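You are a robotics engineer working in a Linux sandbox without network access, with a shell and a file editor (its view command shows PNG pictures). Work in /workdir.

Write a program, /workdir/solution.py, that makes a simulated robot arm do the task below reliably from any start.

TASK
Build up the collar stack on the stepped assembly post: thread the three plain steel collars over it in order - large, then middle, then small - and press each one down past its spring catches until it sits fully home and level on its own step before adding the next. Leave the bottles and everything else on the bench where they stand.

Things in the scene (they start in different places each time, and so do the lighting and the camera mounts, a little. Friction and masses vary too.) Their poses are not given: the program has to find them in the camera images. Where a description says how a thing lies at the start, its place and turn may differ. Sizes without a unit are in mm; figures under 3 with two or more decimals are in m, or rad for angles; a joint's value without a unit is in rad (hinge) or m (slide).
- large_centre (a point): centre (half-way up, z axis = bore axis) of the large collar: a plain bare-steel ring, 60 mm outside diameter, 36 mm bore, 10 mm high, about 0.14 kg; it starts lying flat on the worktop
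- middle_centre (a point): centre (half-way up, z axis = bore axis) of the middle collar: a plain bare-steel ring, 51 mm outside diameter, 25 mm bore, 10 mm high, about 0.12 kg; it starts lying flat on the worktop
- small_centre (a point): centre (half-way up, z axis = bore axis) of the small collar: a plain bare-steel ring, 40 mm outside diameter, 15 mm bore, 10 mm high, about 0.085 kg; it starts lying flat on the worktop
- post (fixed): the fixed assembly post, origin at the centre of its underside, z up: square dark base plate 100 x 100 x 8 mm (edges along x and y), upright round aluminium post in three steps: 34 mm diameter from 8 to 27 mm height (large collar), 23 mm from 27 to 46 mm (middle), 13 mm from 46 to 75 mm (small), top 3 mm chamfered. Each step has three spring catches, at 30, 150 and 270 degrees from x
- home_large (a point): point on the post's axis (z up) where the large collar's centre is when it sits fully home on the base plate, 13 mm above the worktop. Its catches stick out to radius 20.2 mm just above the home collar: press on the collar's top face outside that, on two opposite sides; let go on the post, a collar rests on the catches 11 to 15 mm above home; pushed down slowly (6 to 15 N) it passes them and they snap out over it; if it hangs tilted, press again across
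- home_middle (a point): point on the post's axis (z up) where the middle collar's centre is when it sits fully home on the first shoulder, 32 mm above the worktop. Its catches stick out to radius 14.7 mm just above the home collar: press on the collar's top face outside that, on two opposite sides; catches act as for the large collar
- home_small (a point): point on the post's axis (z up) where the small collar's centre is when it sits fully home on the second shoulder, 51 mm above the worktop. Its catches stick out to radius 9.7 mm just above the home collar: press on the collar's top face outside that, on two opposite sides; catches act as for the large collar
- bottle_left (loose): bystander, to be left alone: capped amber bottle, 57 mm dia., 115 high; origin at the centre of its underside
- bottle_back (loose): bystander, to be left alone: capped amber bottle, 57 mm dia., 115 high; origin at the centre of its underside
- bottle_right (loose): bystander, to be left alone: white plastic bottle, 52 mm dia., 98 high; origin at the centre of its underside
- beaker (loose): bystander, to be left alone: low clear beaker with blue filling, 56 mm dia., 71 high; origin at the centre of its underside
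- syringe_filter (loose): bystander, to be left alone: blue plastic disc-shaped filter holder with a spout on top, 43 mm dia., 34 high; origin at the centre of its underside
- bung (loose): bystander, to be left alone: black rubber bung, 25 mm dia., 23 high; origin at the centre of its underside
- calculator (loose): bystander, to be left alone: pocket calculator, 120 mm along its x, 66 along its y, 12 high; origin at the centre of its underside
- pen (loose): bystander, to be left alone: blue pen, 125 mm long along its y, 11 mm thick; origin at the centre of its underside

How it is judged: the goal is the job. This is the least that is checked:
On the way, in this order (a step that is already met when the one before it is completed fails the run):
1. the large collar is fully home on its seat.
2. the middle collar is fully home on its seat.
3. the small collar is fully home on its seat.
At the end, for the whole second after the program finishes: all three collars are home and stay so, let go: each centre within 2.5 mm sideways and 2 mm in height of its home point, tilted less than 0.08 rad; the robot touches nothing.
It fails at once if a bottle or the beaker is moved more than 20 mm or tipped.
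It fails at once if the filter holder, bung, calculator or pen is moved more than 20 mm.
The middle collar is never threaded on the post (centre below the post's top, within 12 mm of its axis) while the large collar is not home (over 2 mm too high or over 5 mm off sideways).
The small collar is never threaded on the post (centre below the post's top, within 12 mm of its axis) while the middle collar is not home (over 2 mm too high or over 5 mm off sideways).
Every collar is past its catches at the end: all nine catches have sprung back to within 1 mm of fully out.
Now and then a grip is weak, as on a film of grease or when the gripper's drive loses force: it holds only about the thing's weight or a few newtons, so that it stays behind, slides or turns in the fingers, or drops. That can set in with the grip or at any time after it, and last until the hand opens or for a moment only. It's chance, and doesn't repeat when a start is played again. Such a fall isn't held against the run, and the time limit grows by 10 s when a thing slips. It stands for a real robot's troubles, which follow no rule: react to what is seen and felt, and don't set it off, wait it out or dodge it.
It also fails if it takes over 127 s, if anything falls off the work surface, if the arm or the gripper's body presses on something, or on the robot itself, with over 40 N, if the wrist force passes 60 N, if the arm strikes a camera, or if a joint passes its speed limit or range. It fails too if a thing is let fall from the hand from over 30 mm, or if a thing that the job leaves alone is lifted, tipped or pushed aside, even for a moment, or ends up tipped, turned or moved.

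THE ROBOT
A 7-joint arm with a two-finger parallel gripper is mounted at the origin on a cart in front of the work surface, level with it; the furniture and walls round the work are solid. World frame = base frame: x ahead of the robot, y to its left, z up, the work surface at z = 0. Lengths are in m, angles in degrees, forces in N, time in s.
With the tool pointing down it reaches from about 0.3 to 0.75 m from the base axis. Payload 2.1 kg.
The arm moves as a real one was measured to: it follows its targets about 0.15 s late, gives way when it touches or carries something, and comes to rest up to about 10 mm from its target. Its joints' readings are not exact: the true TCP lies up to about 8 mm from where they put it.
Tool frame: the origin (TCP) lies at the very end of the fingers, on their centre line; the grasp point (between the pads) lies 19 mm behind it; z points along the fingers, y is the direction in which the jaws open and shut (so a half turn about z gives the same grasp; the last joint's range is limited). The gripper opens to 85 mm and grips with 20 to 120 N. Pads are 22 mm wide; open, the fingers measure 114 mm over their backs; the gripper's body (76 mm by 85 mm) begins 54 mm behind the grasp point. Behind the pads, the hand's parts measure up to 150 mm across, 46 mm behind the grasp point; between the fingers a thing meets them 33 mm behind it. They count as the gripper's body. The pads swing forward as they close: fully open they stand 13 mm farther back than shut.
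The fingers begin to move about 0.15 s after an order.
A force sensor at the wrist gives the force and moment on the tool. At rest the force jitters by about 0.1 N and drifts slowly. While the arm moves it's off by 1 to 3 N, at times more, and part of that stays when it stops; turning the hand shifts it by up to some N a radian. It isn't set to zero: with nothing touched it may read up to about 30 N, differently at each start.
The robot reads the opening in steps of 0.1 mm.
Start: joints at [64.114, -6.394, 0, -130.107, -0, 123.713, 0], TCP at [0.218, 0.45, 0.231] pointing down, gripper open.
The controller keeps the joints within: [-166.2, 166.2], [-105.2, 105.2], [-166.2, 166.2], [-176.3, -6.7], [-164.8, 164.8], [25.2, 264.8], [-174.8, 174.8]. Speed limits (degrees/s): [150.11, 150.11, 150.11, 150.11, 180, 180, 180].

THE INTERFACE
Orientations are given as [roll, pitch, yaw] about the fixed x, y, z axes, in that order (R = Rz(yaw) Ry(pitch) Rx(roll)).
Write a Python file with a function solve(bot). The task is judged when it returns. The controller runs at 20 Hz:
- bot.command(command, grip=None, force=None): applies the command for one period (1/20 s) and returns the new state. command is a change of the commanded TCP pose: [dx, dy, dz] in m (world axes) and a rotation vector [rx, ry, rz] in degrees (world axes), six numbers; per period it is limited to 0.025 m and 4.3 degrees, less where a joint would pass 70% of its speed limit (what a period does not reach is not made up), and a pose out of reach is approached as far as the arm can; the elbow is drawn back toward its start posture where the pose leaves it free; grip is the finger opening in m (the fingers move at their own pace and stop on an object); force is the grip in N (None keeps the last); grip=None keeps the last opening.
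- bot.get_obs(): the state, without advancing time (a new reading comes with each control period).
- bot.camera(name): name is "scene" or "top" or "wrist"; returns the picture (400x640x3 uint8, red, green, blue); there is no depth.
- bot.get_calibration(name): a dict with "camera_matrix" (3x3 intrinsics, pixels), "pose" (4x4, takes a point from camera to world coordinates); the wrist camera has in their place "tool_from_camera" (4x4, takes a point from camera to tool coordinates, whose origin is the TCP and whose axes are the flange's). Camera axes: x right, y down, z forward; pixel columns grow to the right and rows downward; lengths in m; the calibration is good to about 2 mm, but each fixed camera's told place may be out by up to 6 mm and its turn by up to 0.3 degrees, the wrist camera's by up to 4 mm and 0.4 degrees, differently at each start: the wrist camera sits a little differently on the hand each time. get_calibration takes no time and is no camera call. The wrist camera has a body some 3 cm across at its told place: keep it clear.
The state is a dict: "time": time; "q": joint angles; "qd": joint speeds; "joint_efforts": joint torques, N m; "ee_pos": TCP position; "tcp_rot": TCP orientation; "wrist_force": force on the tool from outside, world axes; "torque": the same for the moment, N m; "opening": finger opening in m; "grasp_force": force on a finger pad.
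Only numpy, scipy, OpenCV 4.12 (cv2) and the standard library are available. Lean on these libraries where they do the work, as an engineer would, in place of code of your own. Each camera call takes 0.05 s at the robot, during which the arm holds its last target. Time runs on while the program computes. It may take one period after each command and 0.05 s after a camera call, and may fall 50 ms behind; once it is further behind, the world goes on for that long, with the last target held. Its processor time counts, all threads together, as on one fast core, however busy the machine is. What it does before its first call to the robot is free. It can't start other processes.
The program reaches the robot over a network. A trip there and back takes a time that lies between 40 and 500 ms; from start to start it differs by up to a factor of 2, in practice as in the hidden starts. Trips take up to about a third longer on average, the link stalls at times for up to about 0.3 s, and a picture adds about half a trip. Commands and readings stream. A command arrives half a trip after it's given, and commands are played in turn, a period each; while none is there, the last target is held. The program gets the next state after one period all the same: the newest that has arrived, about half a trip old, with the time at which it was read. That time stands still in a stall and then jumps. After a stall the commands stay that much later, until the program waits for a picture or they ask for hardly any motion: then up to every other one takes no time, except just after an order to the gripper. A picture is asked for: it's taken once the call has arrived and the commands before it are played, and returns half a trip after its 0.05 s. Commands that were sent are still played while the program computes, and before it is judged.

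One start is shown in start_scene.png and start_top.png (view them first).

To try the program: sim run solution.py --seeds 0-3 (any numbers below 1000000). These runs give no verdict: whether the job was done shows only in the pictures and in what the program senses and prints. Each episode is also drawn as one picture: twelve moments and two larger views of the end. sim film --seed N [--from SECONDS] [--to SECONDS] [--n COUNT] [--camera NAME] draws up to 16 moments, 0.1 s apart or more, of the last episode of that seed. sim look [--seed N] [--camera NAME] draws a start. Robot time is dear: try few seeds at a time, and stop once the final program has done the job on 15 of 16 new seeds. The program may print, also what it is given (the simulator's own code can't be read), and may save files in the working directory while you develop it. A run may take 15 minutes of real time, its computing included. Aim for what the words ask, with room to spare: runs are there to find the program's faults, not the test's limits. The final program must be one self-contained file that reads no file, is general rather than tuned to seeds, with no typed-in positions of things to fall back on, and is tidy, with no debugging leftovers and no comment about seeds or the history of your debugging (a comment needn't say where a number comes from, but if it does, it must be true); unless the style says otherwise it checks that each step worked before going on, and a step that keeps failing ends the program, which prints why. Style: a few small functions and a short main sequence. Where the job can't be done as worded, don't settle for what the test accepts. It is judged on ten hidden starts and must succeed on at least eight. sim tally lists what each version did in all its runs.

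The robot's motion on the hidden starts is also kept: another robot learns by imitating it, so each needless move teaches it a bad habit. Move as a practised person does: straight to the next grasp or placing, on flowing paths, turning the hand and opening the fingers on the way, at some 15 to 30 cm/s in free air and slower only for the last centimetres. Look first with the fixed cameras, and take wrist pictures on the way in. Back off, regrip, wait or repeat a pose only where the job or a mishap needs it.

View /workdir/start_scene.png

View /workdir/start_top.png

```bash
cd /workdir; ls -la; sim --help; sim run --help; sim look --help; sim film --help; nproc; python3 -V
```

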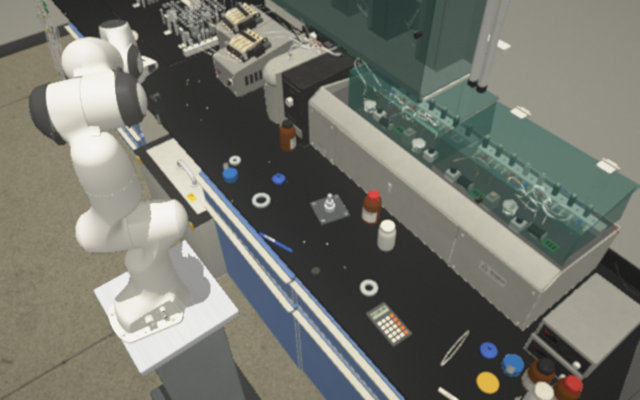

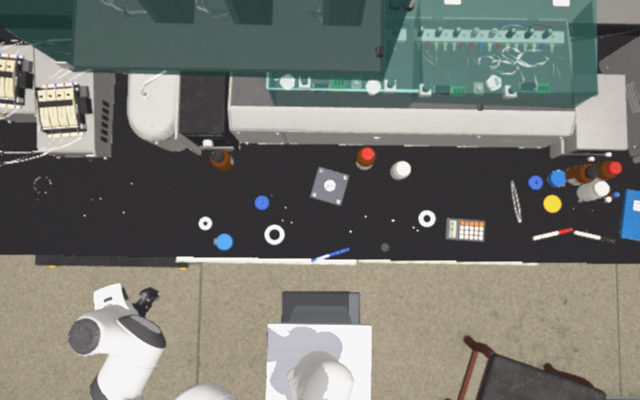

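```text
total 736
drwxr-xr-x  3 agent agent   4096 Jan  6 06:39 .
drwxr-xr-x 23 root  root    4096 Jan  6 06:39 ..
drwxr-xr-x  2 agent agent   4096 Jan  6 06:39 pics
-rw-r--r--  1 agent agent 347276 Jan  1  1970 start_scene.png
-rw-r--r--  1 agent agent 391287 Jan  1  1970 start_top.png
usage: sim [-h] {run,look,film,tally} ...

positional arguments:
  {run,look,film,tally}

options:
  -h, --help            show this help message and exit
usage: sim run [-h] [--seeds SEEDS] [--film] program

positional arguments:
  program

options:
  -h, --help     show this help message and exit
  --seeds SEEDS
  --film
usage: sim look [-h] [--seed SEED] [--camera CAMERA]

options:
  -h, --help       show this help message and exit
  --seed SEED
  --camera CAMERA
usage: sim film [-h] [--seed SEED] [--from START] [--to STOP] [--n N]
                [--camera CAMERA]

options:
  -h, --help       show this help message and exit
  --seed SEED
  --from START
  --to STOP
  --n N
  --camera CAMERA
4
Python 3.13.15
```

```bash
cd /workdir; mkdir -p d; cat > probe.py <<'E'
import numpy as np, cv2, pickle, time, os
def solve(bot):
    o=bot.get_obs(); print(o)
    d={'obs':o}
    for n in ['scene','top','wrist']:
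        c=bot.get_calibration(n); print(n,c)
        d[n]=(bot.camera(n),c); print(bot.get_obs()['time'])
    k=len(os.listdir('/workdir/d'))
    pickle.dump(d,open(f'/workdir/d/start{k}.pkl','wb'))
E
sim run probe.py --seeds 0; ls d pics; sim look --seed 1 --camera wrist; sim look --seed 1 --camera top; ls pics
```

```text
seed 0: ran (2.53 s)
  peaks (forces smoothed over 0.04 s; joint_speed as a share of its limit): {'wrist_N': 0.06, 'joint_speed': 0.0}
  printed:
    {'time': 0.0, 'q': array([ 6.41125832e+01, -6.43394850e+00,  2.69168066e-03, -1.30156262e+02,
            1.01296494e-05,  1.23702847e+02,  2.64417297e-03]), 'qd': array([-0.09822702, -0.02678782, -0.07458154, -0.01430786,  0.03594798,
            0.14121084,  0.03108378]), 'joint_efforts': array([-1.77129294e-02, -2.67329041e+01, -8.99538112e-02,  2.29171405e+01,
            6.60424976e-01,  2.42223168e+00, -1.22465580e-02]), 'ee_pos': array([0.21813472, 0.44953421, 0.23125834]), 'tcp_rot': array([1.79999706e+02, 1.94664509e-02, 6.41126080e+01]), 'wrist_force': array([  3.76388222,   7.31843508, -12.26375294]), 'torque': array([ 0.1712053 , -0.22539731, -0.08399959]), 'grasp_force': 0.0, 'opening': 0.085386}
    scene {'camera_matrix': array([[534.73344758,   0.        , 318.23045181],
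           [  0.        , 534.73344758, 201.96004741],
           [  0.        ,   0.        ,   1.        ]]), 'pose': array([[ 0.80206564, -0.45949972,  0.3815111 , -0.12062269],
           [-0.59678715, -0.59186906,  0.54178973, -0.92459307],
           [-0.02314762, -0.66223185, -0.74894136,  1.29019215],
           [ 0.        ,  0.        ,  0.        ,  1.        ]])}
    0.2667
    top {'camera_matrix': array([[495.52579432,   0.        , 324.63557507],
           [  0.        , 495.52579432, 197.60895026],
           [  0.        ,   0.        ,   1.        ]]), 'pose': array([[ 2.68760304e-03, -9.98206181e-01,  5.98096745e-02,
             4.44521390e-01],
           [-9.99995494e-01, -2.76278838e-03, -1.17441720e-03,
            -6.09339082e-03],
           [ 1.33755199e-03, -5.98062486e-02, -9.98209108e-01,
             1.53902616e+00],
           [ 0.00000000e+00,  0.00000000e+00,  0.00000000e+00,
             1.00000000e+00]])}
    0.7
    wrist {'camera_matrix': array([[386.49004327,   0.        , 321.42419002],
           [  0.        , 386.49004327, 197.06204874],
           [  0.        ,   0.        ,   1.        ]]), 'tool_from_camera': array([[-2.21811331e-04,  9.47604846e-01,  3.19444842e-01,
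            -8.21279007e-02],
           [-9.99999975e-01, -2.04661684e-04, -8.72542554e-05,
            -2.60533953e-02],
           [-1.73044360e-05, -3.19444854e-01,  9.47604868e-01,
            -1.42842433e-01],
           [ 0.00000000e+00,  0.00000000e+00,  0.00000000e+00,
             1.00000000e+00]])}
    1.075
1 run
d:
start0.pkl

pics:
picture: /workdir/pics/look_1.png
picture: /workdir/pics/look_2.png
look_1.png
look_2.png
```

View /workdir/pics/look_1.png

View /workdir/pics/look_2.png

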